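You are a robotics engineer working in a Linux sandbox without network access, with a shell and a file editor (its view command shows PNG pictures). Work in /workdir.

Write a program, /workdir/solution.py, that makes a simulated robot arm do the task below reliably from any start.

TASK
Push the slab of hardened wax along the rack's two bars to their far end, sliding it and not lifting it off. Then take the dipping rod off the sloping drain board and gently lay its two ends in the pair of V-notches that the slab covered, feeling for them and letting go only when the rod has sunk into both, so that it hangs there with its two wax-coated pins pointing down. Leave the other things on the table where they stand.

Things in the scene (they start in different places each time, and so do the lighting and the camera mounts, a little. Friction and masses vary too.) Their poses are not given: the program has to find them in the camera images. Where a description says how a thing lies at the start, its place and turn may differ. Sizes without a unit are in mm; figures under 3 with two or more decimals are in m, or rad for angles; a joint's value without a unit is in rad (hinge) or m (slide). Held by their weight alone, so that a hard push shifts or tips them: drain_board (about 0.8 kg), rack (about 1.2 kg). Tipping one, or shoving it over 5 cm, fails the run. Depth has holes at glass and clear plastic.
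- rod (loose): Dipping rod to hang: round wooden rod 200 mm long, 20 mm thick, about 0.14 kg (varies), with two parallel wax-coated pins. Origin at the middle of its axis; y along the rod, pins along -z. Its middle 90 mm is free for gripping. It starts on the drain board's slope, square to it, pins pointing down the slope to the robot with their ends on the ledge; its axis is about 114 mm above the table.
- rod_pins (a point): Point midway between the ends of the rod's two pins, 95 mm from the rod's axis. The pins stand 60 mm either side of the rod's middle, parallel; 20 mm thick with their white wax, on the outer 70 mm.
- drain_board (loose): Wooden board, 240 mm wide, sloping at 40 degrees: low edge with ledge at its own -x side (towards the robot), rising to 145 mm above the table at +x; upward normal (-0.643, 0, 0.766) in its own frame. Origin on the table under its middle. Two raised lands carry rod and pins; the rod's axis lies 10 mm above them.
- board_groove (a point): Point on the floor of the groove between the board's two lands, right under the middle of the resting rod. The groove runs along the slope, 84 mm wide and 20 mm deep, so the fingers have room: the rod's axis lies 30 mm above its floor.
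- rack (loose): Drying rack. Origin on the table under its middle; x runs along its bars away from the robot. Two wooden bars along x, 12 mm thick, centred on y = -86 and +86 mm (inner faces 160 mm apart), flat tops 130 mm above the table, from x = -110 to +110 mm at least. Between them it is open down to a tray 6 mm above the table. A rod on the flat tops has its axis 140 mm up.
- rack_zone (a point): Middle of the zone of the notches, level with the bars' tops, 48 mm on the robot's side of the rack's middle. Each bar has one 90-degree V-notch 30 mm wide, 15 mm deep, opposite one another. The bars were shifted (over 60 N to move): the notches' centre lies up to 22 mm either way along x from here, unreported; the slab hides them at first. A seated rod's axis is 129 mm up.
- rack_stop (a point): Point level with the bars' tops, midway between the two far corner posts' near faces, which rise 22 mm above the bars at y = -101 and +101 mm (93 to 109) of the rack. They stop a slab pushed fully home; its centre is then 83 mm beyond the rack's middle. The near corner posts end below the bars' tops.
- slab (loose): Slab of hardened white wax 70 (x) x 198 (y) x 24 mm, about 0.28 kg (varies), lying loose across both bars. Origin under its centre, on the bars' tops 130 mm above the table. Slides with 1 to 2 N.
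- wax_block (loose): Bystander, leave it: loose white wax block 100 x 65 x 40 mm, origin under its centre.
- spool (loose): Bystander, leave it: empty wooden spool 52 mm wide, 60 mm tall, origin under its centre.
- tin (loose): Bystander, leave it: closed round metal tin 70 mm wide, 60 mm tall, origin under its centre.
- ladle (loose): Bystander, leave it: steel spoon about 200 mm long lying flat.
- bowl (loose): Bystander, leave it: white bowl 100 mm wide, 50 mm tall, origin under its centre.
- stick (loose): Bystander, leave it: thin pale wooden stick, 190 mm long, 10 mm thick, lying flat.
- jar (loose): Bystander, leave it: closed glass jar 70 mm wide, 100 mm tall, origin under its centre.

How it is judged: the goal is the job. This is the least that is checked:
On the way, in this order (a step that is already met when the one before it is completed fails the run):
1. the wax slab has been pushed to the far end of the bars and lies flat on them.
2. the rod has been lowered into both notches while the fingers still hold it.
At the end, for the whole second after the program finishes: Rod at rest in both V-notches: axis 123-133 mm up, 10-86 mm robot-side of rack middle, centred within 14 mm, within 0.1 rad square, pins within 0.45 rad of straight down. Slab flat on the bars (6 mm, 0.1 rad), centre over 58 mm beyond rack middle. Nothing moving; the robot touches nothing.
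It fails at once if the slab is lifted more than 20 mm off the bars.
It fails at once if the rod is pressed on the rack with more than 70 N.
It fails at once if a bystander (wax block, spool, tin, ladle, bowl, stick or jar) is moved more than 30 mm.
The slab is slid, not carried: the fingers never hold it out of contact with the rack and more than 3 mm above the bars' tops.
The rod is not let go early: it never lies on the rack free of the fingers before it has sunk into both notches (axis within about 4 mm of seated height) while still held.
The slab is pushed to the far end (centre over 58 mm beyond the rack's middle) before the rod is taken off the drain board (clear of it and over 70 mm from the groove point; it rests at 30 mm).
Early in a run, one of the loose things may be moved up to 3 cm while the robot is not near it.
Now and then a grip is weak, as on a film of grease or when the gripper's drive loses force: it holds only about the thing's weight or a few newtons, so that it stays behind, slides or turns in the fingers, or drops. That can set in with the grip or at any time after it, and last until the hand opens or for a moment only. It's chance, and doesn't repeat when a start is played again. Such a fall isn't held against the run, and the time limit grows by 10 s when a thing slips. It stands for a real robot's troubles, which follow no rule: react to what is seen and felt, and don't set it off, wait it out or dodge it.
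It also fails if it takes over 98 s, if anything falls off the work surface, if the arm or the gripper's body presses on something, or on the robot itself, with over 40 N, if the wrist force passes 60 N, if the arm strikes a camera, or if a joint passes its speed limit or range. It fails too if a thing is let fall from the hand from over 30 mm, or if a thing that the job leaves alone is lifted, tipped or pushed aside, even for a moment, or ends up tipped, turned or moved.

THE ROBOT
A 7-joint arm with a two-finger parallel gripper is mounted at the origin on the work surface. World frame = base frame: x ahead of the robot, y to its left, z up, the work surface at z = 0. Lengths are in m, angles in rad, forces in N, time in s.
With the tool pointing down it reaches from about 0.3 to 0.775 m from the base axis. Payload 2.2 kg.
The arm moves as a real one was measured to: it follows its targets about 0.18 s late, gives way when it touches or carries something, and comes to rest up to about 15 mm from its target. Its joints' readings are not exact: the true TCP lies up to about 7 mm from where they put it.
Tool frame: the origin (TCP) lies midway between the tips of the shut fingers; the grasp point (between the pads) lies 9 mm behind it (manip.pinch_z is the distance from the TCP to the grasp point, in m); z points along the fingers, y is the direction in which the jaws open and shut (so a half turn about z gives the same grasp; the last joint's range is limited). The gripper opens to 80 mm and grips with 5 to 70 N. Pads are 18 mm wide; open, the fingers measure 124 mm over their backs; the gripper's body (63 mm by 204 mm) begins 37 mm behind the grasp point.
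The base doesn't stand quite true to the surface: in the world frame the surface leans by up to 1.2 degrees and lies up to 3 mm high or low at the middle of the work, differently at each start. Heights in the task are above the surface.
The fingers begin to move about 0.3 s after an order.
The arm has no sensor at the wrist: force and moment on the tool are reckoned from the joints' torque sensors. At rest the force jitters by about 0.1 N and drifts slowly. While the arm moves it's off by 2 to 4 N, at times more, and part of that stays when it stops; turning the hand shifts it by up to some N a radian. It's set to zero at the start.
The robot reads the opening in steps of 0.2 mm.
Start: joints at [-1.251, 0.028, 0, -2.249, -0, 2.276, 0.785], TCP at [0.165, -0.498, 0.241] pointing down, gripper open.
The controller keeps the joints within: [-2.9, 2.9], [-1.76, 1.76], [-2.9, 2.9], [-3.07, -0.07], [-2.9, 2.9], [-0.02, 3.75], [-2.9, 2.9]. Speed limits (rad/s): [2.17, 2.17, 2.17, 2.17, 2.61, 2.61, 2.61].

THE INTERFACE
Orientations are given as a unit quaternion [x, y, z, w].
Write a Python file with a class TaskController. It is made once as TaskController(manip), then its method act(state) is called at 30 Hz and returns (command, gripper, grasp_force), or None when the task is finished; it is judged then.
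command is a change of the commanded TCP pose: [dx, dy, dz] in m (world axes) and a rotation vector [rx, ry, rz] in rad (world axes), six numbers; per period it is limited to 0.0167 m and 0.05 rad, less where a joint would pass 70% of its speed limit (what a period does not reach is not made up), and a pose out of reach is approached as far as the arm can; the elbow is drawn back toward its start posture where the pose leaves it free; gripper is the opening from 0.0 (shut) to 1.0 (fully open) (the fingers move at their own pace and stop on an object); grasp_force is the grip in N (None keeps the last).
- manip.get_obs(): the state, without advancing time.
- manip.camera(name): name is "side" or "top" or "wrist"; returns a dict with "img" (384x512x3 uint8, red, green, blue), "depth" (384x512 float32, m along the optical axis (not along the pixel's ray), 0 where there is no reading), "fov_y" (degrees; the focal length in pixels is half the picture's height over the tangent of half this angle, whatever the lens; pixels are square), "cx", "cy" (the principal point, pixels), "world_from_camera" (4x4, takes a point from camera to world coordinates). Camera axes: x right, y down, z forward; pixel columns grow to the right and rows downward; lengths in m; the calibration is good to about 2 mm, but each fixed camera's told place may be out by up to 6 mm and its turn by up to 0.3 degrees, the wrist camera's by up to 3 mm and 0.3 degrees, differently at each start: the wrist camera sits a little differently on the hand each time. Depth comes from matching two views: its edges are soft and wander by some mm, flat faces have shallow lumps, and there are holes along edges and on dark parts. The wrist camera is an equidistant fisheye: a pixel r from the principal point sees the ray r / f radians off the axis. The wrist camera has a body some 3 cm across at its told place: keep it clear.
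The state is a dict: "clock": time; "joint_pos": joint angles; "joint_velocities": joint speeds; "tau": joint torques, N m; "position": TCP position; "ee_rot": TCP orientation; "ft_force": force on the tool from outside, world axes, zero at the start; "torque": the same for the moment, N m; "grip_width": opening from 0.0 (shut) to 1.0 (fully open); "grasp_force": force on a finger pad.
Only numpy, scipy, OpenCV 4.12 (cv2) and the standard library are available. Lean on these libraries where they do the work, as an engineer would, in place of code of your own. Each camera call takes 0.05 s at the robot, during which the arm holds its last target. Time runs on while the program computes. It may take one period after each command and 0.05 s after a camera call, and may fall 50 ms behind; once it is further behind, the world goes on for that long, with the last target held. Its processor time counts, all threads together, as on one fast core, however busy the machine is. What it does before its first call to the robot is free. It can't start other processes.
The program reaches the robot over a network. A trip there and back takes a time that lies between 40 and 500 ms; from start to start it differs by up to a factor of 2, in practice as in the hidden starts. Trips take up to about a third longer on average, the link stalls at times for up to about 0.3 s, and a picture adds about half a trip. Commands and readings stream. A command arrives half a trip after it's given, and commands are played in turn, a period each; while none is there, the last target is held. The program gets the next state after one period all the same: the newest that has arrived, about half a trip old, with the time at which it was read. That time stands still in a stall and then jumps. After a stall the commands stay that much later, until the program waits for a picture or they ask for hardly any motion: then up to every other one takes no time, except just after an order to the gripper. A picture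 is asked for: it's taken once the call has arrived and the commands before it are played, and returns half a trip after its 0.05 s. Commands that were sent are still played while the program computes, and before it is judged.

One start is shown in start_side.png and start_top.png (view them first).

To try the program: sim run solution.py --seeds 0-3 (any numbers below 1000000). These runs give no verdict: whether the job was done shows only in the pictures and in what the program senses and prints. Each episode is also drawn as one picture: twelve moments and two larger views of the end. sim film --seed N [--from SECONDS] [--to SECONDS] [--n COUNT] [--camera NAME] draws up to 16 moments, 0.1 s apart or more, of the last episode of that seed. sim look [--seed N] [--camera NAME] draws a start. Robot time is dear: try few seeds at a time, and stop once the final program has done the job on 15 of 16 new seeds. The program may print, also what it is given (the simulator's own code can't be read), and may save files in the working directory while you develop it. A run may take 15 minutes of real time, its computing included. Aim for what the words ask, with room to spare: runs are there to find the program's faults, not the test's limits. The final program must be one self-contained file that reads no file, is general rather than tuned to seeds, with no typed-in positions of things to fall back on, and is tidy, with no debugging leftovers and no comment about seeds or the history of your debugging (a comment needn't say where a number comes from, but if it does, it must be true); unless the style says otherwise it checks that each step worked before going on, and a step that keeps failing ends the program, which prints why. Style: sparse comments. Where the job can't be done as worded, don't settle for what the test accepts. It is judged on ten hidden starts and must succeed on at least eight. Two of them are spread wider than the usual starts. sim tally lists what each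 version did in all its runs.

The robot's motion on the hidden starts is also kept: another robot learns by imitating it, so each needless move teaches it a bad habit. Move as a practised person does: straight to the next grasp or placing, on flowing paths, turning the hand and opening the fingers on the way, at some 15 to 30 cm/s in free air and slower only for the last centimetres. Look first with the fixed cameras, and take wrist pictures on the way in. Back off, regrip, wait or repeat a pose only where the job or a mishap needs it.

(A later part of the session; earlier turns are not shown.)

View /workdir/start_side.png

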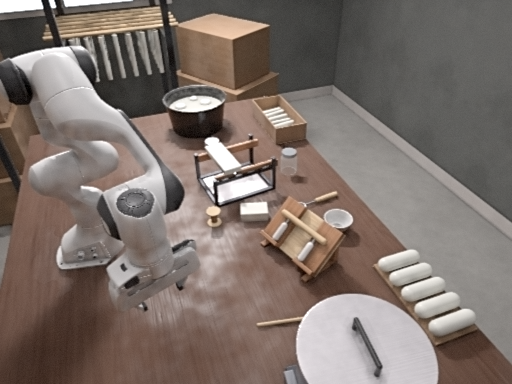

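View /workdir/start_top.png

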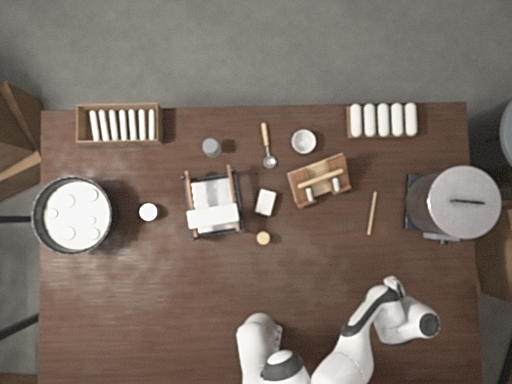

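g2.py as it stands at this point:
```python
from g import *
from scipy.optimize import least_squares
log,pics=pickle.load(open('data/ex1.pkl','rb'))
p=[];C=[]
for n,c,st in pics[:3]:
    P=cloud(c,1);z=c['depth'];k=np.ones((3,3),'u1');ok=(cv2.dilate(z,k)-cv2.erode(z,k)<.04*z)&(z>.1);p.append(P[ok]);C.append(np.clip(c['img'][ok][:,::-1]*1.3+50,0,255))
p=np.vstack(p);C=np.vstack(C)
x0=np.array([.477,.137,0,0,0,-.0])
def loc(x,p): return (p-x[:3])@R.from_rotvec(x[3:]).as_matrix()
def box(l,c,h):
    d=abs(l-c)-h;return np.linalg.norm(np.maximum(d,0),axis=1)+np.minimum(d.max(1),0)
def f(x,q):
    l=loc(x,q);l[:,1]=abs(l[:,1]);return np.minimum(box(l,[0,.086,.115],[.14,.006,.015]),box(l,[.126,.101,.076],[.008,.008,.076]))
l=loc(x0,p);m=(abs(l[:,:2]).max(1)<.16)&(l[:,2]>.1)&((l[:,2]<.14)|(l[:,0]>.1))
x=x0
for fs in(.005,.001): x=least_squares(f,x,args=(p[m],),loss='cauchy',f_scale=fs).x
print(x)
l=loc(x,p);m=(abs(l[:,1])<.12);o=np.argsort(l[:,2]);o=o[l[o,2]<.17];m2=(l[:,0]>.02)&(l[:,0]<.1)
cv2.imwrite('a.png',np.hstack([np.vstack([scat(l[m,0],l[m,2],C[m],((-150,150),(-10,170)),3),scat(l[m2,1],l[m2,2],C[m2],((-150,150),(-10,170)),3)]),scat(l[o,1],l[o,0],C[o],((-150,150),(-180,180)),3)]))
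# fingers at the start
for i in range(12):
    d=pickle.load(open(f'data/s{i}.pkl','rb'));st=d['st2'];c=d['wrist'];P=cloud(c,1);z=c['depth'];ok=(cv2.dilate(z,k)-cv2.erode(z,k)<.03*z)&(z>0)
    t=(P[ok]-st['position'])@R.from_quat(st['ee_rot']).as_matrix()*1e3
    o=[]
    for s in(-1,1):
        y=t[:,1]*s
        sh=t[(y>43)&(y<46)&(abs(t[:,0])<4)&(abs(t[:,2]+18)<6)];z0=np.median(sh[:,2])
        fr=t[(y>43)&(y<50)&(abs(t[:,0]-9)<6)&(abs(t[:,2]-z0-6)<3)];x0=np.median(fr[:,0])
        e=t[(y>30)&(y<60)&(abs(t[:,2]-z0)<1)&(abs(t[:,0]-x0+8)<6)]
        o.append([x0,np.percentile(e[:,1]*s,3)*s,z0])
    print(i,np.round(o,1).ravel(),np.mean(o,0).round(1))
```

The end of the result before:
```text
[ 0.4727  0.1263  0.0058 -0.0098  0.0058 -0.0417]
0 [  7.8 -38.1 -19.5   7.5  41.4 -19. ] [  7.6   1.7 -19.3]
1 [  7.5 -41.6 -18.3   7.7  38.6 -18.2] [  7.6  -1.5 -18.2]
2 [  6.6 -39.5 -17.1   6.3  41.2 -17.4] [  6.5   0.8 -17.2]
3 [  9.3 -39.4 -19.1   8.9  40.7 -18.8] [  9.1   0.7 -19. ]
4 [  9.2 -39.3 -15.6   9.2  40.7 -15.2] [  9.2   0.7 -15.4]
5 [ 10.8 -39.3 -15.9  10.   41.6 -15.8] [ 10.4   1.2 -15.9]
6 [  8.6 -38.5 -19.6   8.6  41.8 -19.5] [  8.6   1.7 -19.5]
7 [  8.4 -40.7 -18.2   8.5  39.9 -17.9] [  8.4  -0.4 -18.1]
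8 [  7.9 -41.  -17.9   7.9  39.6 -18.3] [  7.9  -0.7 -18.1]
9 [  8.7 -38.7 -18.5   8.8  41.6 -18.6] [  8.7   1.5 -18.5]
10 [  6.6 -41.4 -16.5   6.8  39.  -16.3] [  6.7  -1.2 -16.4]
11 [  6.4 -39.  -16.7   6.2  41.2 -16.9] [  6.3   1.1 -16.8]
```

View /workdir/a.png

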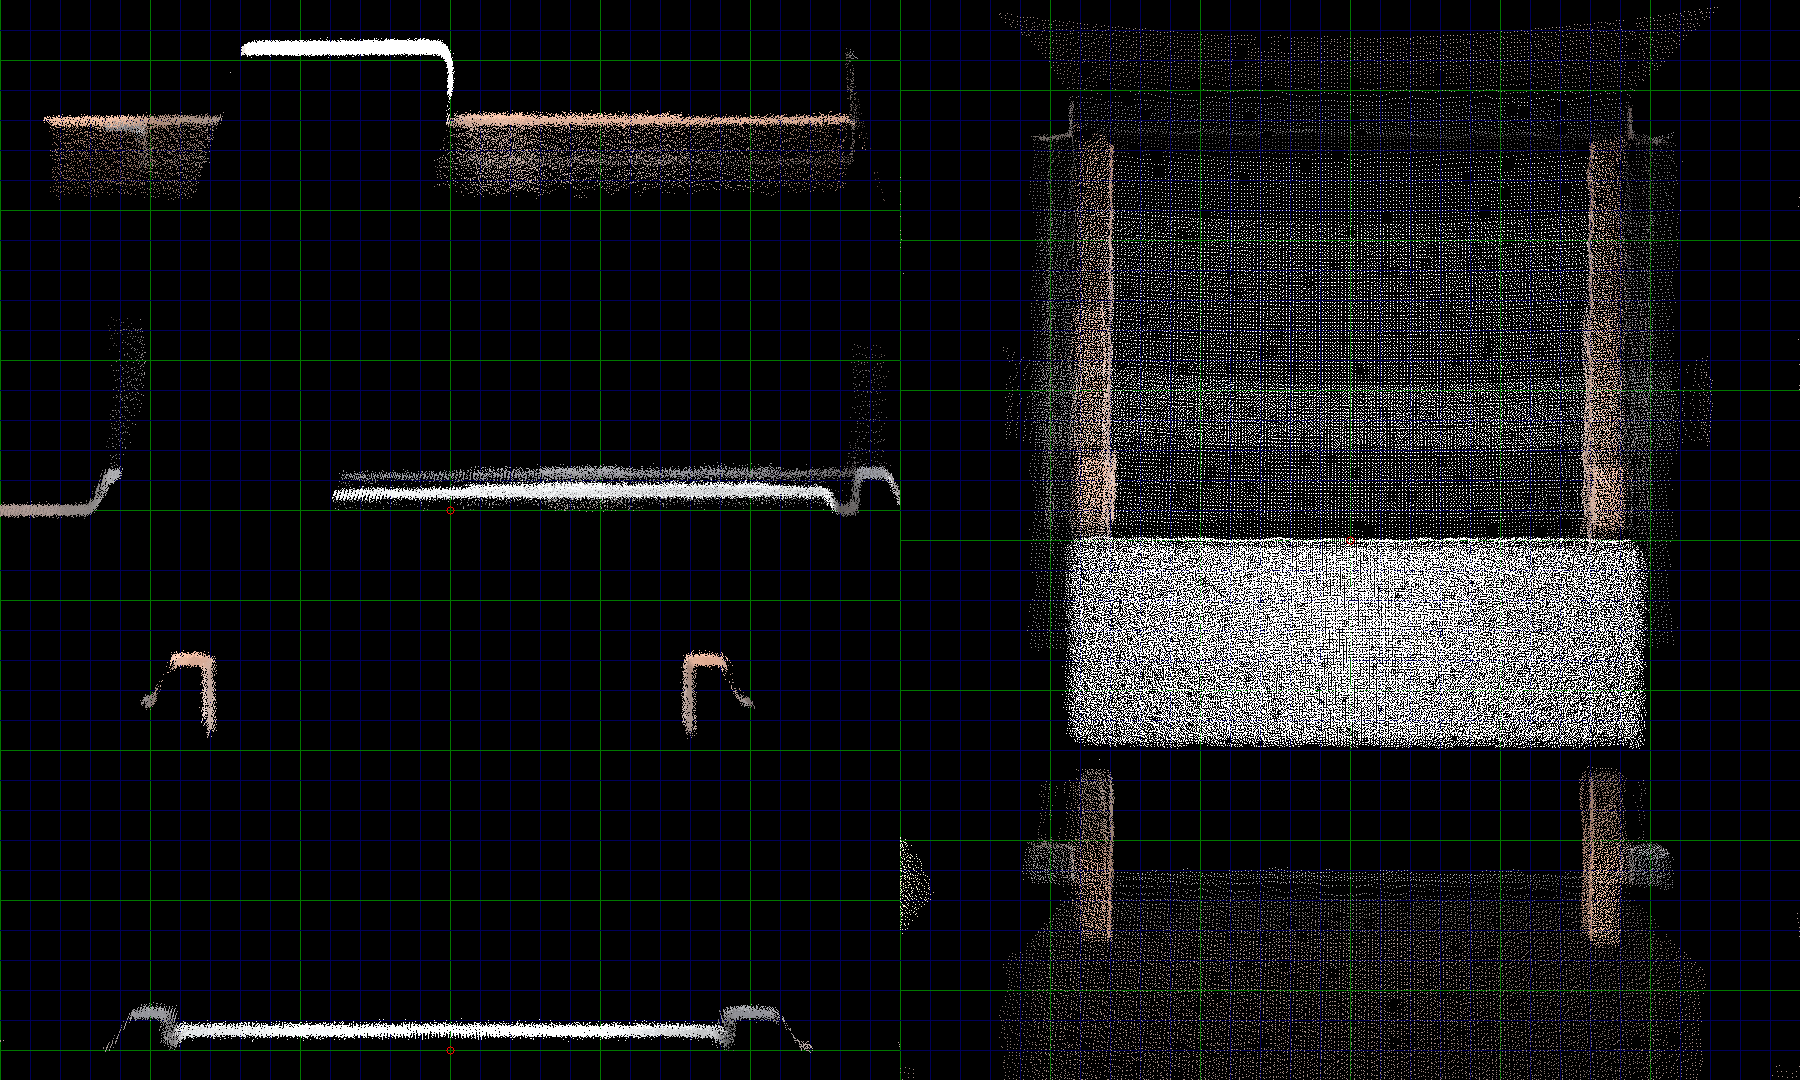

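```bash
cd /workdir; cat > solution.py <<'E'
"""Push the wax slab to the rack's far end, then hang the dipping rod in the uncovered notches.

Poses are 4x4 matrices; units are m, rad, N and s. The job is a generator, one command a period.
"""
from collections import deque
from dataclasses import dataclass

import cv2
import numpy as np
from scipy.spatial import cKDTree
from scipy.spatial.transform import Rotation

cv2.setNumThreads(1)

DT = 1 / 30
MAX_OPENING = 0.08
PAD_FRONT, PAD_TOP = 0.0083, -0.0178

BAR_Y, BAR_TOP, POST_X, POST_Y = 0.086, 0.130, 0.126, 0.101
ZONE_X, NOTCH_DEPTH, SEAT_Z = -0.048, 0.015, 0.129
SLAB_HALF, SLAB_TOP, SLAB_HOME = 0.035, 0.154, 0.083
ROD_R, ROD_HALF, PIN_Y, PIN_LENGTH = 0.010, 0.100, 0.060, 0.095
SLOPE, REST_Z = np.radians(40), 0.114

PUSH_Z, TRAVEL_Z, CARRY_Z = 0.138, 0.225, 0.265
GRASP_TILT, GRASP_DEPTH, GRASP_OPENING, GRIP_FORCE = np.radians(-10), 0.007, 0.032, 45.0
ATTEMPTS = 4


class Failure(Exception):
    """The job cannot go on."""


class Mishap(Exception):
    """A step went wrong and may be tried again."""


# Geometry

def shift(x=0.0, y=0.0, z=0.0):
    pose = np.eye(4)
    pose[:3, 3] = x, y, z
    return pose


def turn(axis, angle):
    pose = np.eye(4)
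    pose[:3, :3] = Rotation.from_euler(axis, angle).as_matrix()
    return pose


def moved(pose, step):
    """The pose after a step of translation and rotation vector in world axes."""
    out = pose.copy()
    out[:3, 3] += step[:3]
    out[:3, :3] = Rotation.from_rotvec(step[3:]).as_matrix() @ pose[:3, :3]
    return out


def step_between(a, b):
    rotation = Rotation.from_matrix(b[:3, :3] @ a[:3, :3].T).as_rotvec()
    return np.concatenate([b[:3, 3] - a[:3, 3], rotation])


def local(pose, points):
    return (points - pose[:3, 3]) @ pose[:3, :3]


def world(pose, points):
    return points @ pose[:3, :3].T + pose[:3, 3]


def relative(frame, pose):
    return np.linalg.solve(frame, pose)


def heading(pose):
    return np.arctan2(-pose[0, 1], pose[1, 1])


def grid(*axes):
    return np.stack(np.meshgrid(*axes, indexing="ij"), -1).reshape(-1, len(axes))


HAND_DOWN = turn("x", np.pi)
ROD_ON_BOARD = shift(z=REST_Z) @ turn("y", np.pi / 2 - SLOPE)


def across(tilt):
    """The hand astride a rod along y, its fingers tilted from straight down towards +x."""
    return turn("y", -tilt) @ turn("z", np.pi / 2) @ HAND_DOWN


# Shapes, as rows of surface point and normal

SPACING = 0.002


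def box(xs, ys, zs, spacing=SPACING):
    spans = [sorted(s) for s in (xs, ys, zs)]
    ticks = [np.linspace(a, b, int((b - a) / spacing) + 2) for a, b in spans]
    faces = []
    for axis, side in ((0, 0), (0, 1), (1, 0), (1, 1), (2, 1)):
        points = grid(*[[spans[i][side]] if i == axis else ticks[i] for i in range(3)])
        faces.append(np.c_[points, np.tile(np.eye(3)[axis] * (2 * side - 1), (len(points), 1))])
    return np.vstack(faces)


def capsule(half):
    """A round-ended stick along y, as thick as the rod."""
    y, angle = grid(np.arange(-half, half + 1e-4, 0.001), np.linspace(0, 2 * np.pi, 32, False)).T
    cap = np.sign(y) * np.clip((abs(y) - half) / ROD_R + 1, 0, 1)
    normals = np.c_[np.cos(angle), 0 * y, np.sin(angle)] * np.sqrt(1 - cap**2)[:, None]
    points = ROD_R * normals
    points[:, 1], normals[:, 1] = y, cap
    return np.c_[points, normals]


def placed(pose, shape):
    return np.c_[world(pose, shape[:, :3]), shape[:, 3:] @ pose[:3, :3].T]


def mirrored(*shapes):
    half = np.vstack(shapes)
    return np.vstack([half, half * [1, -1, 1, 1, -1, 1]])


PINS = mirrored(placed(shift(0, PIN_Y, 0.035 - PIN_LENGTH) @ turn("x", np.pi / 2), capsule(0.035)))
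SHAFT = capsule(ROD_HALF)
ROD = np.vstack([SHAFT, PINS])
# The board's frame here is on the table under the resting rod's axis.
BOARD = placed(shift(z=REST_Z) @ turn("y", -SLOPE), mirrored(
    box((-0.095, 0.055), (0.042, 0.120), (-0.030, -0.010)),
    box((-0.103, -0.095), (0.042, 0.120), (-0.030, 0.003)),
    box((-0.103, 0.055), (0.0, 0.120), (-0.038, -0.030))))
POSTS = mirrored(box((0.118, 0.134), (0.093, 0.109), (0.119, 0.152)),
                 box((-0.118, -0.134), (0.093, 0.109), (0.119, 0.1275)))
RACK = np.vstack([POSTS, mirrored(
    box((-0.112, 0.112), (0.080, 0.092), (0.104, BAR_TOP)),
    box((0.118, 0.134), (0.093, 0.109), (0.012, 0.119), 0.003),
    box((-0.118, -0.134), (0.093, 0.109), (0.012, 0.119), 0.003),
    box((-0.108, 0.108), (0.0, 0.088), (0.005, 0.006), 0.004))])


def rack_relief():
    """Samples (x, y, height) of the rack from above, with the slab over the notches."""
    ys = np.linspace(-0.06, 0.06, 9)
    return np.vstack([
        grid(ZONE_X + np.linspace(-0.028, 0.028, 4), np.linspace(-0.09, 0.09, 11), [SLAB_TOP]),
        grid(np.r_[-0.1, np.linspace(0, 0.11, 12)], [-0.089, -0.083, 0.083, 0.089], [BAR_TOP]),
        grid([-0.11, -0.095, 0.0, 0.015, 0.06, 0.1], ys, [0.006]),
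        grid(np.linspace(-0.1, 0.1, 9), [-0.118, 0.118], [0.0])])


def board_relief():
    x, y = grid(np.linspace(-0.06, 0.04, 11), np.linspace(-0.11, 0.11, 19)).T
    height = REST_Z + x * np.tan(SLOPE) - np.where(abs(y) < 0.042, 0.03, 0.01) / np.cos(SLOPE)
    height[(abs(abs(y) - PIN_Y) < 0.008) & (x < -0.02)] += 0.025
    height[(abs(x) < 0.008) & (abs(y) < ROD_HALF)] = REST_Z + ROD_R
    return np.vstack([np.c_[x, y, height], grid([0.08], np.linspace(-0.11, 0.11, 12), [0.0]),
                      grid(np.linspace(-0.04, 0.04, 6), [-0.13, 0.13], [0.0])])


# Perception

class View:
    """A camera's picture as world points, without the smeared ones along depth edges."""

    def __init__(self, shot, fisheye=False, offset=np.zeros(3)):
        depth = shot["depth"]
        spread = cv2.dilate(depth, None) - cv2.erode(np.where(depth > 0, depth, 9), None)
        rows, cols = np.nonzero((depth > 0) & (spread < 0.04 * depth))
        focal = depth.shape[0] / 2 / np.tan(np.radians(shot["fov_y"]) / 2)
        u, v = (cols - shot["cx"]) / focal, (rows - shot["cy"]) / focal
        z = scale = depth[rows, cols]
        if fisheye:
            angle = np.hypot(u, v) + 1e-9
            scale = z * np.tan(angle) / angle
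        self.camera = shot["world_from_camera"] @ shift(*offset)
        self.points = world(self.camera, np.c_[u * scale, v * scale, z])
        self.colours = shot["img"][rows, cols]

    def within(self, frame, xs, ys, zs):
        """The points inside a box, in the box's frame."""
        return crop(local(frame, self.points), xs, ys, zs)


def crop(points, *spans):
    for axis, (low, high) in enumerate(spans):
        points = points[(points[:, axis] > low) & (points[:, axis] < high)]
    return points


def thinned(points, count):
    return points[np.linspace(0, len(points) - 1, min(count, len(points))).astype(int)]


def find_table(view):
    points = thinned(crop(view.points, (0.1, 0.85), (-0.7, 0.7), (-0.04, 0.04)), 5000)
    design = np.c_[points[:, :2], np.ones(len(points))]
    keep = np.ones(len(points), bool)
    for limit in (0.02, 0.01, 0.006, 0.006):
        plane = np.linalg.lstsq(design[keep], points[keep, 2], rcond=None)[0]
        keep = abs(design @ plane - points[:, 2]) < limit
    return shift(z=plane[2]) @ turn("y", -plane[0]) @ turn("x", plane[1])


def wrist_offset(view, hand, opening):
    """The wrist camera's mounting error in its own axes, from where it sees the open pads."""
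    points = view.within(hand, (-0.02, 0.02), (-0.06, 0.06), (-0.03, 0.0))
    errors = []
    for side in (-1, 1):
        finger = points * [1, side, 1] - [0, opening / 2, 0]
        top = crop(finger, (-0.004, 0.004), (0.003, 0.006), (PAD_TOP - 0.006, PAD_TOP + 0.006))
        front = crop(finger, (0.003, 0.015), (0.003, 0.01), (PAD_TOP + 0.004, PAD_TOP + 0.009))
        if min(len(top), len(front)) < 10:
            return np.zeros(3)
        z = np.median(top[:, 2])
        rim = crop(finger, (-0.006, 0.006), (-0.01, 0.02), (z - 0.001, z + 0.001))
        errors.append([np.median(front[:, 0]) - PAD_FRONT, side * np.percentile(rim[:, 1], 3),
                       z - PAD_TOP])
    error = np.clip(np.mean(errors, 0), -0.003, 0.003)
    return -relative(view.camera, hand)[:3, :3] @ error


class HeightMap:
    CELL, REACH = 0.005, 1.2

    def __init__(self, view, frame):
        self.frame = frame
        self.points = view.within(frame, (-0.9, 0.9), (-0.9, 0.9), (-0.03, 0.18))
        self.heights = np.full([int(2 * self.REACH / self.CELL)] * 2, -1, np.float32)
        np.maximum.at(self.heights.ravel(), self.index(self.points[:, :2] + self.REACH),
                      self.points[:, 2].astype(np.float32))

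    def index(self, xy):
        return np.rint(xy / self.CELL).astype(np.int32) @ np.int32([len(self.heights), 1])

    def spots(self, low, high):
        """Places within the arm's reach that have a height in the range."""
        xy = crop(self.points, (0.15, 0.85), (-0.62, 0.62), (low, high))[:, :2]
        return np.unique(np.rint(xy / 0.01), axis=0) * 0.01

    def match(self, relief, spots, yaws):
        """The relief's best pose and its misfit, from 0 to 1."""
        best = None, 1.0
        centres = self.index(spots + self.REACH)[:, None]
        for yaw in yaws if len(spots) else ():
            spin = turn("z", yaw)
            seen = self.heights.take(centres + self.index(world(spin, relief)[:, :2]))
            gaps = np.minimum(abs(seen - relief[:, 2].astype(np.float32)) / 0.025, 1)
            misfits = np.where(seen > -1, gaps, 0.5).mean(1)
            if misfits.min() < best[1]:
                best = self.frame @ shift(*spots[misfits.argmin()]) @ spin, misfits.min()
        return best


def match_nearby(view, relief, pose):
    steps = np.arange(-0.045, 0.046, 0.005)
    return HeightMap(view, pose).match(relief, grid(steps, steps), np.arange(-0.2, 0.21, 0.04))[0]


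def facing(shape, pose, view):
    eye = local(pose, view.camera[:3, 3])
    shape = shape[np.einsum("ij,ij->i", eye - shape[:, :3], shape[:, 3:]) > 0]
    return shape, cKDTree(shape[:, :3], balanced_tree=False, compact_nodes=False)


def register(shape, pose, view, points=None, reaches=(0.012, 0.008, 0.005, 0.004, 0.003, 0.003)):
    """Refine a shape's pose by iterated closest points; also give the share of it that was seen."""
    shape, tree = facing(shape, pose, view)
    points = local(pose, view.points[::3] if points is None else points)
    points = thinned(crop(points, *zip(tree.mins - reaches[0], tree.maxes + reaches[0])), 6000)
    near = np.isfinite(tree.query(points, distance_upper_bound=reaches[0])[0])
    points = world(pose, thinned(points[near], 2500))
    for reach in reaches:
        seen = local(pose, points)
        distance, index = tree.query(seen, distance_upper_bound=reach)
        near = np.isfinite(distance)
        if near.sum() < 20:
            return pose, 0.0
        seen, mates, distance = seen[near], shape[index[near]], distance[near]
        gap, normals = seen - mates[:, :3], mates[:, 3:]
        past_edge = np.linalg.norm(np.cross(gap, normals), axis=1) > 1.5 * SPACING
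        normals[past_edge] = gap[past_edge] / distance[past_edge, None]
        residual = np.einsum("ij,ij->i", gap, normals)
        jacobian = np.c_[normals, np.cross(seen, normals)]
        weighted = jacobian.T * (1 - (residual / reach)**2)**2
        step = np.linalg.solve(weighted @ jacobian + np.diag([1] * 3 + [0.01] * 3),
                               weighted @ residual)
        pose = pose @ moved(np.eye(4), step)
    covered = cKDTree(seen).query(thinned(shape, 400)[:, :3], distance_upper_bound=0.008)[0]
    return pose, np.isfinite(covered).mean()


def slide_to_fit(shape, pose, view, points, axis, reach):
    """Move a shape along one of its axes to where most points lie on it."""
    _, tree = facing(shape, pose, view)
    way = np.eye(3)[axis]
    margin = 0.003 + reach * way
    points = thinned(crop(points, *zip(tree.mins - margin, tree.maxes + margin)), 300)
    if len(points) < 10:
        return pose
    slides = np.arange(-reach, reach, 0.0015)[:, None] * way
    gaps = tree.query(points - slides[:, None], distance_upper_bound=0.004)[0]
    misfits = np.minimum(gaps, 0.004).mean(1) + 0.001 * abs(slides[:, axis])
    return pose @ shift(*slides[misfits.argmin()])


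def find_rack(view, guess):
    rack, _ = register(RACK, guess, view, reaches=(0.012, 0.008, 0.005))
    points = view.within(rack, (-0.18, 0.18), (-0.11, 0.11), (0.122, 0.133))
    rack = slide_to_fit(POSTS, rack, view, points[abs(points[:, 1]) > 0.1], 0, 0.04)
    return register(RACK, rack, view, reaches=(0.005, 0.004, 0.003))


def find_slab(view, rack):
    """The slab's pose in the rack's frame, or None if it is not seen lying flat on the bars."""
    top = view.within(rack, (-0.16, 0.13), (-0.075, 0.075), (SLAB_TOP - 0.005, SLAB_TOP + 0.005))
    edge = []
    for y in np.arange(-0.07, 0.071, 0.01):
        strip = top[abs(top[:, 1] - y) < 0.005, 0]
        if len(strip) > 40:
            edge.append((y, np.percentile(strip, 1)))
    if len(edge) < 6:
        return None
    lean, near = np.polyfit(*np.transpose(edge), 1)
    return shift(near - 0.001, 0, BAR_TOP) @ turn("z", -np.arctan(lean)) @ shift(SLAB_HALF)


def find_notch(view, rack):
    """The notches' x in the rack's frame, or None if neither is seen."""
    points = view.within(rack, (-0.1, 0.005), (-0.1, 0.1), (0.11, 0.135))
    points = thinned(points[abs(abs(points[:, 1]) - BAR_Y) < 0.0035], 1500)
    centres = ZONE_X + np.arange(-0.03, 0.03, 0.0005)
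    dips = np.maximum(NOTCH_DEPTH - abs(points[:, 0] - centres[:, None]), 0)
    sunk = BAR_TOP - points[:, 2]
    votes = (np.minimum(abs(sunk), 0.004) - np.minimum(abs(sunk - dips), 0.004)).sum(1) / 0.004
    return centres[votes.argmax()] if votes.max() > 15 else None


def find_rod_on_board(view, board):
    rod = board @ ROD_ON_BOARD
    proud = view.within(rod, (-0.02, 0.004), (-0.15, 0.15), (-0.088, 0.04))
    rod_now = slide_to_fit(ROD, rod, view, proud, 1, 0.035)
    return register(ROD, rod_now, view, world(rod, proud), (0.008, 0.005, 0.003, 0.003))


def find_rod_in_hand(view, hand, held):
    """The rod's pose in the hand, allowing for its having slid or turned since `held`."""
    points = view.within(hand, (0.014, 0.13), (-0.11, 0.11), (-0.045, 0.11))
    shaft = world(hand, points[abs(points[:, 1]) < 0.012])
    rod, share = register(SHAFT, hand @ held, view, shaft, (0.03, 0.015, 0.008, 0.004, 0.003))
    if share < 0.1:
        raise Mishap("the rod is not seen in the hand")
    x, y, z = local(rod, world(hand, points)).T
    radius, angle = np.hypot(x, z), np.arctan2(-x, -z)
    wax = thinned(np.c_[x, y, z][(radius > 0.025) & (radius < PIN_LENGTH)], 150)
    side = np.sign(held[0, 1])
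    turns, slides = grid(np.arange(-1.8, 1.8, 0.05), np.arange(-0.03, 0.031, 0.003)).T[..., None]
    along = -wax[:, 0] * np.sin(turns) - wax[:, 2] * np.cos(turns)
    aside = wax[:, 0] * np.cos(turns) - wax[:, 2] * np.sin(turns)
    gaps = abs(np.hypot(aside, wax[:, 1] - side * PIN_Y - slides) - ROD_R)
    votes = (np.maximum(1 - gaps / 0.004, 0) * (along > 0)).sum(1)
    if votes.max() > 40:
        best = votes.argmax()
        rod = rod @ shift(y=slides[best, 0]) @ turn("y", turns[best, 0])
        rod, _ = register(ROD, rod, view, world(hand, points), (0.006, 0.004, 0.003, 0.003))
    return relative(hand, rod)


# The arm

LINKS = ((0, 0.333, 0), (0, 0, -1), (0, 0.316, 1), (0.0825, 0, 1), (-0.0825, 0.384, -1),
         (0, 0, 1), (0.088, 0, 1))
FLANGE_TO_TCP = shift(z=0.2192) @ turn("z", -np.pi / 4)
JOINT_MIN = np.array([-2.9, -1.76, -2.9, -3.07, -2.9, -0.02, -2.9])
JOINT_MAX = np.array([2.9, 1.76, 2.9, -0.07, 2.9, 3.75, 2.9])
JOINT_SPEED = np.array([2.17] * 4 + [2.61] * 3)
POSTURE_PULL = np.array([0, 0.035, 0.022, 0, 0.004, 0.018, 0])


def kinematics(joints):
    pose, frames = np.eye(4), []
    for (a, d, twist), c, s in zip(LINKS, np.cos(joints), np.sin(joints)):
        flat = 1 - abs(twist)
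        pose = pose @ np.array([[c, -s, 0, a], [s * flat, c * flat, -twist, -d * twist],
                                [s * twist, c * twist, flat, d * flat], [0, 0, 0, 1]])
        frames.append(pose)
    pose, frames = pose @ FLANGE_TO_TCP, np.array(frames)
    axes = frames[:, :3, 2]
    return pose, np.hstack([np.cross(axes, pose[:3, 3] - frames[:, :3, 3]), axes]).T


def predict_joints(joints, target, posture):
    """One period of the robot's own inverse kinematics, approximately."""
    pose, jacobian = kinematics(joints)
    u, s, vt = np.linalg.svd(jacobian)
    change = vt[:6].T @ (s / (s**2 + 2e-4) * (u.T @ step_between(pose, target)))
    change += vt[6] * (vt[6] @ (POSTURE_PULL * (posture - joints)))
    return np.clip(joints + change, JOINT_MIN, JOINT_MAX)


@dataclass
class Stroke:
    step: np.ndarray
    bow: np.ndarray
    duration: float
    time: float = 0.0

    def done(self, ahead=0.0):
        u = min((self.time + ahead) / self.duration, 1.0)
        share = u * u * (3 - 2 * u)
        return share * self.step + 4 * share * (1 - share) * self.bow


class Arm:
    """Follows a sum of overlapping smooth strokes and trims away the arm's standing error."""

    LEVER = np.array([1, 1, 1, 0.15, 0.15, 0.15])
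    MAX_TRIM = np.array([0.02] * 3 + [0.1] * 3)

    def __init__(self, state):
        self.sense(state)
        self.origin = self.goal = self.target = self.sent = self.pose
        self.posture = self.joints = np.array(state["joint_pos"])
        self.strokes = []
        self.trail = deque([self.pose], 14)
        self.trim, self.error = np.zeros(6), np.zeros(6)
        self.trimming = True

    def sense(self, state):
        self.pose = shift(*state["position"])
        self.pose[:3, :3] = Rotation.from_quat(state["ee_rot"]).as_matrix()

    def head_for(self, goal, speed=0.2, least=0.45, bow=np.zeros(3)):
        step = step_between(self.goal, goal)
        duration = max(least, np.linalg.norm(step[:3]) / speed, np.linalg.norm(step[3:]) / 0.9)
        self.strokes.append(Stroke(step, np.r_[bow, 0, 0, 0], duration))
        self.goal = goal

    def halt(self, pose=None):
        self.origin = self.goal = self.target if pose is None else pose
        self.strokes = []

    def time_left(self):
        return max((s.duration - s.time for s in self.strokes), default=0.0)

    def planned(self, ahead):
        pose = self.origin
        for stroke in self.strokes:
            pose = moved(pose, stroke.done(ahead))
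        return pose

    def lag(self, periods=1):
        for _ in range(periods):
            last = self.trail[-1]
            self.trail.append(moved(last, 0.25 * step_between(last, self.target)))

    def command(self):
        ahead = self.planned(DT)
        step = step_between(self.target, ahead)
        rates = abs(predict_joints(self.joints, ahead, self.posture) - self.joints) / DT
        haste = max(1.0, (rates / JOINT_SPEED).max() / 0.5, np.linalg.norm(step[:3]) / 0.014,
                    np.linalg.norm(step[3:]) / 0.046)
        for stroke in self.strokes:
            stroke.time += DT / min(haste, 5)
        self.target = self.planned(0.0)
        while self.strokes and self.strokes[0].time >= self.strokes[0].duration:
            self.origin = moved(self.origin, self.strokes.pop(0).step)
        self.joints = predict_joints(self.joints, self.target, self.posture)

        # The readings' delay varies, so they are compared with the nearest of the recent targets.
        self.lag()
        errors = np.array([step_between(self.pose, past) for past in self.trail])
        self.error = errors[np.linalg.norm(errors * self.LEVER, axis=1).argmin()]
        if self.trimming:
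            speed = np.linalg.norm((errors[-1] - errors[0]) * self.LEVER) / (len(errors) * DT)
            gain = 0.07 / (1 + (speed / 0.15)**2)
            self.trim = np.clip(self.trim + gain * self.error, -self.MAX_TRIM, self.MAX_TRIM)
        step = step_between(self.sent, moved(self.target, self.trim))
        step /= max(1.0, np.linalg.norm(step[:3]) / 0.0165, np.linalg.norm(step[3:]) / 0.0495)
        self.sent = moved(self.sent, step)
        return step


# The job

class TaskController:
    def __init__(self, manip):
        self.manip = manip
        self.state = manip.get_obs()
        self.arm = Arm(self.state)
        self.forces = deque(maxlen=30)
        self.opening = MAX_OPENING
        self.table = self.rack = self.board = self.slab = self.notch = self.held = None
        self.mount = self.mount_error = None
        self.job = self.run()

    def act(self, state):
        self.state = state
        self.arm.sense(state)
        self.forces.append(np.r_[state["ft_force"], state["torque"]])
        try:
            next(self.job)
        except StopIteration:
            return None
        except Failure as failure:
            print(f"Giving up: {failure}.")
            return None
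        return self.arm.command(), self.opening / MAX_OPENING, GRIP_FORCE

    def run(self):
        self.survey()
        yield from self.push_slab()
        yield from self.take_rod()
        yield from self.hang_rod()

    def width(self):
        return self.state["grip_width"] * MAX_OPENING

    def wrench(self, periods=4):
        return np.mean(list(self.forces)[-periods:], 0)

    def wait(self, seconds):
        for _ in range(round(seconds / DT)):
            yield

    def follow(self, left=0.0):
        """Run the planned strokes until only `left` seconds of them remain."""
        while self.arm.time_left() > left:
            yield

    def settle(self, tolerance, patience=1.0):
        yield from self.follow()
        for _ in self.wait(patience):
            if np.linalg.norm(step_between(self.arm.pose, self.arm.goal)[:3]) < tolerance:
                return
            yield

    def look(self):
        """A wrist picture and the hand's pose when it was taken."""
        shot = self.manip.camera("wrist")
        self.arm.lag(4)
        return View(shot, True, self.mount_error), shot["world_from_camera"] @ self.mount

    def survey(self):
        top = View(self.manip.camera("top"))
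        self.table = find_table(top)
        heights = HeightMap(top, self.table)
        yaws = np.arange(-1.0, 1.01, 0.08)
        self.rack, rack_misfit = heights.match(rack_relief(), heights.spots(0.145, 0.165), yaws)
        self.board, board_misfit = heights.match(board_relief(), heights.spots(0.11, 0.135), yaws)
        if max(rack_misfit, board_misfit) > 0.6:
            raise Failure("the rack and the drain board are not both in sight")
        wrist = View(self.manip.camera("wrist"), True)
        self.mount = relative(wrist.camera, self.arm.pose)
        self.mount_error = wrist_offset(wrist, self.arm.pose, self.width())

    def behind_slab(self, centre, gap, height):
        return self.rack @ shift(centre - SLAB_HALF - PAD_FRONT - gap, 0, height) @ HAND_DOWN

    def push_slab(self):
        arm = self.arm
        above = self.behind_slab(ZONE_X, 0.015, TRAVEL_Z)
        middle = (arm.goal[:3, 3] + above[:3, 3]) / 2 * [1, 1, 0]
        arm.head_for(above, 0.22, bow=middle * max(0.37 / np.linalg.norm(middle) - 1, 0))
        yield from self.follow(0.12)
        view, _ = self.look()
        self.rack, share = find_rack(view, match_nearby(view, rack_relief(), self.rack))
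        self.slab = find_slab(view, self.rack)
        for _ in range(ATTEMPTS):
            if self.slab is None:
                raise Failure("the slab is not seen flat on the bars")
            centre, gap = self.slab[0, 3], 0.014 + 0.06 * abs(heading(self.slab))
            arm.head_for(self.behind_slab(centre, gap, TRAVEL_Z), 0.1, 0.25)
            yield from self.follow(0.3)
            arm.head_for(self.behind_slab(centre, gap, PUSH_Z), 0.13)
            yield from self.follow(0.2)
            arm.head_for(self.behind_slab(SLAB_HOME, 0.002, PUSH_Z), 0.09)
            yield from self.settle(0.003, 0.5)
            arm.head_for(self.behind_slab(SLAB_HOME, 0.04, TRAVEL_Z), 0.16)
            yield from self.follow(0.05)
            view, _ = self.look()
            self.rack, share = register(RACK, self.rack, view)
            self.slab, self.notch = find_slab(view, self.rack), find_notch(view, self.rack)
            if self.slab is not None and self.slab[0, 3] > SLAB_HOME - 0.012 \
                    and abs(heading(self.slab)) < 0.07:
                return
        raise Failure("the slab does not go to the far end")

    def take_rod(self):
        arm = self.arm
        self.opening = GRASP_OPENING
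        grasp = self.board @ shift(z=REST_Z) @ across(GRASP_TILT)
        arm.head_for(grasp @ shift(z=-0.08), bow=[0, 0, 0.015])
        yield from self.follow(0.1)
        view, _ = self.look()
        self.board, share = register(BOARD, match_nearby(view, board_relief(), self.board), view)
        rod, share = find_rod_on_board(view, self.board)
        aside = relative(self.board, rod)[1, 3]
        grasp = (rod @ shift(y=np.clip(aside, -0.005, 0.005) - aside)
                 @ across(np.pi / 2 - SLOPE + GRASP_TILT) @ shift(0, -0.001, GRASP_DEPTH))
        arm.head_for(grasp @ shift(z=-0.08 - GRASP_DEPTH), 0.1, 0.25)
        yield from self.follow(0.3)
        arm.head_for(grasp @ shift(z=-0.02), 0.12)
        yield from self.follow(0.2)
        arm.head_for(grasp, 0.035)
        yield from self.follow()
        self.opening = 0.0
        yield from self.wait(0.3)
        arm.trimming = False
        for _ in self.wait(1.5):
            if self.state["grasp_force"] > 0.6 * GRIP_FORCE:
                break
            yield
        self.held = relative(arm.pose, rod)

    def over_notch(self, height, tilt):
        """The hand's pose that has the rod over the notches with the fingers so tilted."""
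        fingers = np.linalg.inv(self.held)[:3, 2]
        lean = np.arctan2(fingers[0], -fingers[2]) - tilt
        return self.rack @ shift(self.notch, 0, height) @ turn("y", lean) @ np.linalg.inv(self.held)

    def sight_notch(self):
        view, hand = self.look()
        self.held = find_rod_in_hand(view, hand, self.held)
        self.rack, share = register(RACK, self.rack, view)
        notch = find_notch(view, self.rack)
        if notch is not None:
            self.notch = notch

    def hang_rod(self):
        arm = self.arm
        tilt = np.radians(20)
        lifted = shift(*(self.board[:3, :3] @ [-0.02, 0, CARRY_Z - REST_Z])) @ arm.goal
        arm.head_for(lifted, 0.16)
        yield from self.follow(0.5)
        arm.trimming = True
        arm.head_for(self.over_notch(0.24, tilt), bow=[0, 0, 0.01])
        yield from self.follow(0.1)
        self.sight_notch()
        arm.head_for(self.over_notch(0.24, tilt), 0.1, 0.25)
        arm.head_for(self.over_notch(0.15, tilt), 0.1)
        yield from self.follow()
        self.sight_notch()
        arm.head_for(self.over_notch(0.14, tilt), 0.03)
        yield from self.settle(0.0015)
        arm.trimming = False
        arm.head_for(self.over_notch(SEAT_Z - 0.007, tilt), 0.012)
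        yield from self.follow()
        yield from self.wait(0.5)
        self.sight_notch()
        arm.head_for(self.over_notch(SEAT_Z - 0.002, tilt), 0.02)
        self.opening = 0.045
        yield from self.wait(0.8)
        arm.head_for(arm.goal @ shift(z=-0.08), 0.12)
        yield from self.follow()
        yield from self.wait(1)
        self.look()
E
cat > hooks.py <<'E'

import pickle as _pk, time as _tm
np.set_printoptions(precision=3,suppress=True,linewidth=170)
def _p(T): return 'None' if T is None else '%s %s'%((T[:3,3]*1e3).round(1),Rotation.from_matrix(T[:3,:3]).as_euler('ZXY').round(3))
_C=[None]
def _wrap(name,fmt):
    f=globals()[name]
    def g(*a,**k):
        t=_tm.process_time();r=f(*a,**k);print('%5.2f %s (%dms)'%(_C[0].state['clock'],name,1e3*(_tm.process_time()-t)),fmt(r,a));return r
    globals()[name]=g
_wrap('find_rack',lambda r,a:_p(r[0])+' %.2f'%r[1])
_wrap('find_slab',lambda r,a:_p(r))
_wrap('find_notch',lambda r,a:'%s rack %s'%(r and round(r*1e3,1),_p(a[1])))
_wrap('find_rod_on_board',lambda r,a:_p(relative(a[1],r[0]))+' %.2f board %s'%(r[1],_p(a[1])))
_wrap('find_rod_in_hand',lambda r,a:'hand in rod '+_p(np.linalg.inv(r)@np.linalg.inv(across(0)))+' rod in rack '+_p(relative(_C[0].rack,a[1]@r)))
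class _M:
    def __init__(s,m): s.m=m;s.pics=[];s.pinch_z=m.pinch_z
    def get_obs(s): return s.m.get_obs()
    def camera(s,n):
        c=s.m.camera(n);t=_C[0];s.pics.append((n,c,t.state,{k:getattr(t,k,None) for k in('rack','board','held','notch','mount','mount_error','table','slab')}));return c
_T=TaskController
class TaskController(_T):
    def __init__(s,m):
        _C[0]=s;s.log=[];super().__init__(_M(m))
    def survey(s):
        r=super().survey();print('top: rack',_p(s.rack),'board',_p(s.board));return r
    def act(s,st):
        try: r=super().act(st)
        except Exception:
            import traceback;print(traceback.format_exc());r=None
        s.log.append((st,s.arm.target,s.arm.trim,s.arm.error,s.arm.joints,s.opening,s.rack))
        if r is None:
            tag='%08x'%int(abs(s.manip.pics[0][1]['world_from_camera'][0,3])*1e7);print('TAG',tag)
            _pk.dump((s.log,s.manip.pics),open('data/r_%s.pkl'%tag,'wb'))
        return r
E
cat > go.sh <<'E'
#!/bin/bash
cat solution.py hooks.py $2 > dev.py
sim run dev.py --seeds $1 > out.txt 2>&1
awk '/^seed [0-9]+:/{s=$2+0} /TAG/{system("mv data/r_"$2".pkl data/r"s".pkl")}' out.txt
sed 's/(forces smoothed.*limit)//' out.txt | grep -v -e TAG -e printed:
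E
chmod +x go.sh
cat > t1.py <<'E'
import pickle,time
from solution import *
np.set_printoptions(precision=3,suppress=True,linewidth=170)
def _p(T): return 'None' if T is None else '%s %s'%((T[:3,3]*1e3).round(1),Rotation.from_matrix(T[:3,:3]).as_euler('ZXY').round(3))
if __name__=='__main__':
 print(len(RACK),len(BOARD),len(ROD))
 for i in range(12):
    d=pickle.load(open(f'data/s{i}.pkl','rb'));t=time.process_time()
    top=View(d['top']);tb=find_table(top);h=HeightMap(top,tb);yaws=np.arange(-1,1.01,.08)
    r,a=h.match(rack_relief(),h.spots(.145,.165),yaws);b,c=h.match(board_relief(),h.spots(.11,.135),yaws)
    off=wrist_offset(View(d['wrist'],1),Arm(d['st']).pose,.08)
    print(i,_p(r),round(a,2),_p(b),round(c,2),off*1e3,'%.2f'%(time.process_time()-t))
    if i<2:
        pics=pickle.load(open(f'data/ex{i}.pkl','rb'))[1]
        for dx in (shift(),shift(.025,-.02),shift(-.025,.02)@turn('z',.1)):
          for n,c,_ in pics[:5]:
            t=time.process_time();v=View(c,1,off)
            if 'rack' in n: k,s=find_rack(v,match_nearby(v,rack_relief(),r@dx));o=_p(find_slab(v,k))
            else: k,s=register(BOARD,match_nearby(v,board_relief(),b@dx),v);o,s2=find_rod_on_board(v,k);o=_p(relative(k,o)),s2
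            print('   ',n,_p(k),s,o,'%.2f'%(time.process_time()-t))
E
OMP_NUM_THREADS=1 python3 t1.py
```

```text
18844 28424 10976
0 [ 460.  -200.     0.6] [ 0.12   0.013 -0.001] 0.36 [490.   90.    4.2] [-0.44   0.011  0.006] 0.25 [-1.772 -1.113  1.182] 0.26
    rack_hi [ 475.6 -207.6    5.6] [ 0.092 -0.006 -0.004] 0.445 [-44.3  -1.  130. ] [-0.029  0.     0.   ] 0.22
    rack_lo [ 475.9 -205.1    4.9] [ 0.096 -0.004 -0.008] 0.285 [-44.7  -1.  130. ] [-0.028  0.     0.   ] 0.21
    rack_mid [ 475.1 -206.6    5.3] [ 0.091 -0.005 -0.003] 0.5825 [-40.5   0.5 130. ] [0.014 0.    0.   ] 0.20
    board_hi [492.3  81.7   7.4] [-0.433  0.003 -0.011] 0.585 ('[  0.1   2.5 113.7] [-0.001  0.002  0.876]', np.float64(1.0)) 0.23
    board_lo [491.3  83.6   6.5] [-0.431  0.006 -0.01 ] 0.5175 ('[  0.2   3.1 113.9] [ 0.001 -0.     0.874]', np.float64(1.0)) 0.22
    rack_hi [ 475.6 -207.6    5.6] [ 0.092 -0.006 -0.004] 0.445 [-44.3  -1.  130. ] [-0.029  0.     0.   ] 0.19
    rack_lo [ 475.9 -205.1    4.9] [ 0.096 -0.004 -0.008] 0.285 [-44.7  -1.  130. ] [-0.028  0.     0.   ] 0.20
    rack_mid [ 475.1 -206.6    5.3] [ 0.091 -0.005 -0.003] 0.5825 [-40.5   0.5 130. ] [0.014 0.    0.   ] 0.20
    board_hi [492.3  81.7   7.4] [-0.433  0.003 -0.011] 0.585 ('[  0.1   2.5 113.7] [-0.001  0.002  0.876]', np.float64(1.0)) 0.21
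    board_lo [491.3  83.6   6.5] [-0.431  0.006 -0.01 ] 0.5175 ('[  0.2   3.1 113.9] [ 0.001 -0.     0.874]', np.float64(1.0)) 0.21
    rack_hi [ 475.6 -207.6    5.7] [ 0.092 -0.006 -0.004] 0.455 [-44.3  -1.  130. ] [-0.029  0.     0.   ] 0.19
    rack_lo [ 475.9 -205.1    4.9] [ 0.094 -0.004 -0.009] 0.2875 [-44.6  -0.9 130. ] [-0.026  0.     0.   ] 0.19
    rack_mid [ 475.3 -206.5    5.3] [ 0.091 -0.005 -0.004] 0.5975 [-40.5   0.5 130. ] [0.014 0.    0.   ] 0.19
    board_hi [492.2  81.7   7.3] [-0.432  0.003 -0.01 ] 0.5875 ('[  0.1   2.6 113.7] [-0.002  0.002  0.875]', np.float64(1.0)) 0.20
    board_lo [491.4  83.8   6.4] [-0.432  0.007 -0.01 ] 0.5125 ('[  0.4   3.  114. ] [ 0.002 -0.001  0.875]', np.float64(1.0)) 0.21
1 [449.9 140.    0.5] [0.04  0.005 0.018] 0.44 [ 449.9 -170.    -0.8] [0.44  0.012 0.014] 0.31 [ 1.604 -0.755  0.175] 0.17
    rack_hi [490.6 121.6   5.9] [-0.037 -0.013  0.001] 0.385 [-48.7  -0.2 130. ] [-0.006  0.     0.   ] 0.20
    rack_lo [489.  125.4   6. ] [-0.035 -0.008  0.001] 0.225 [-49.1  -0.1 130. ] [-0.004  0.     0.   ] 0.20
    rack_mid [489.6 123.6   4.8] [-0.036 -0.01   0.001] 0.575 [-46.7   0.1 130. ] [0.002 0.    0.   ] 0.21
    board_hi [ 463.6 -193.6    5.3] [ 0.432 -0.016  0.017] 0.555 ('[  0.1   2.6 113.8] [0.002 0.    0.874]', np.float64(1.0)) 0.21
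    board_lo [ 463.3 -191.2    4.9] [ 0.434 -0.014  0.016] 0.5025 ('[  0.1   2.5 114. ] [ 0.002 -0.001  0.871]', np.float64(0.9975)) 0.22
    rack_hi [490.6 121.6   5.9] [-0.037 -0.013  0.001] 0.385 [-48.7  -0.2 130. ] [-0.006  0.     0.   ] 0.20
    rack_lo [489.  125.4   6. ] [-0.035 -0.008  0.001] 0.225 [-49.1  -0.1 130. ] [-0.004  0.     0.   ] 0.19
    rack_mid [489.6 123.6   4.8] [-0.036 -0.01   0.001] 0.575 [-46.7   0.1 130. ] [0.002 0.    0.   ] 0.20
    board_hi [ 463.6 -193.6    5.3] [ 0.432 -0.016  0.017] 0.555 ('[  0.1   2.6 113.8] [0.002 0.    0.874]', np.float64(1.0)) 0.21
    board_lo [ 463.3 -191.2    4.9] [ 0.434 -0.014  0.016] 0.5025 ('[  0.1   2.5 114. ] [ 0.002 -0.001  0.871]', np.float64(0.9975)) 0.22
    rack_hi [490.3 121.8   6. ] [-0.039 -0.012  0.001] 0.3825 [-48.6  -0.2 130. ] [-0.005  0.     0.   ] 0.20
    rack_lo [489.1 125.4   6. ] [-0.035 -0.008  0.001] 0.225 [-49.2  -0.1 130. ] [-0.003  0.     0.   ] 0.19
    rack_mid [489.5 123.6   4.9] [-0.035 -0.01   0.001] 0.575 [-46.7   0.  130. ] [0.001 0.    0.   ] 0.20
    board_hi [ 463.4 -193.6    5.2] [ 0.431 -0.016  0.018] 0.5575 ('[  0.1   2.6 113.9] [ 0.002 -0.     0.873]', np.float64(1.0)) 0.22
    board_lo [ 463.2 -191.2    4.9] [ 0.434 -0.015  0.016] 0.495 ('[  0.1   2.3 114. ] [ 0.002 -0.     0.871]', np.float64(0.9975)) 0.23
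2 [ 440.  -270.     0.6] [-0.2    0.015 -0.004] 0.43 [560.  210.    7.9] [ 0.2    0.012 -0.009] 0.31 [-0.857 -1.574 -1.167] 0.17
3 [549.9 210.   -0.8] [-0.12   0.005 -0.02 ] 0.35 [ 619.9 -190.    -0.4] [ 0.28  -0.003 -0.02 ] 0.29 [-0.688  0.262  1.333] 0.17
4 [ 460.  -250.     5.4] [-0.12  -0.006  0.014] 0.39 [519.9 290.    2.3] [-0.36  -0.009  0.012] 0.3 [-0.709  1.701 -1.924] 0.17
5 [470.  300.    5.3] [-0.2    0.018  0.003] 0.36 [ 550.  -230.    -4.2] [-0.28   0.017  0.005] 0.28 [-1.085  2.687 -1.063] 0.18
6 [ 480.  -130.    12.6] [-0.04  -0.002  0.013] 0.4 [490.  180.   11.9] [-0.12  -0.003  0.013] 0.29 [-1.638 -0.353  1.763] 0.18
7 [439.9 310.   -4.5] [ 0.2    0.013 -0.017] 0.34 [ 640.  -170.    -9.4] [ 0.04   0.015 -0.014] 0.28 [0.418 0.007 0.268] 0.17
8 [ 440. -200.   -3.] [-0.04  -0.002  0.007] 0.32 [440.  180.   -3.7] [-0.28  -0.004  0.006] 0.28 [ 0.645 -0.496  0.166] 0.17
9 [540.  100.    5.1] [ 0.12  -0.006  0.012] 0.41 [ 550. -180.    7.] [ 0.12  -0.006  0.012] 0.3 [-1.547  0.118  0.837] 0.17
10 [ 499.9 -180.   -10.6] [0.04  0.012 0.014] 0.4 [560.  150.   -7.9] [0.12  0.013 0.013] 0.3 [ 1.157 -1.016 -1.879] 0.17
11 [ 440.  -280.     1.3] [-0.12  -0.008 -0.005] 0.38 [390.  290.   -3.6] [ 0.04  -0.008 -0.004] 0.26 [-1.061 -1.534 -1.591] 0.17
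```

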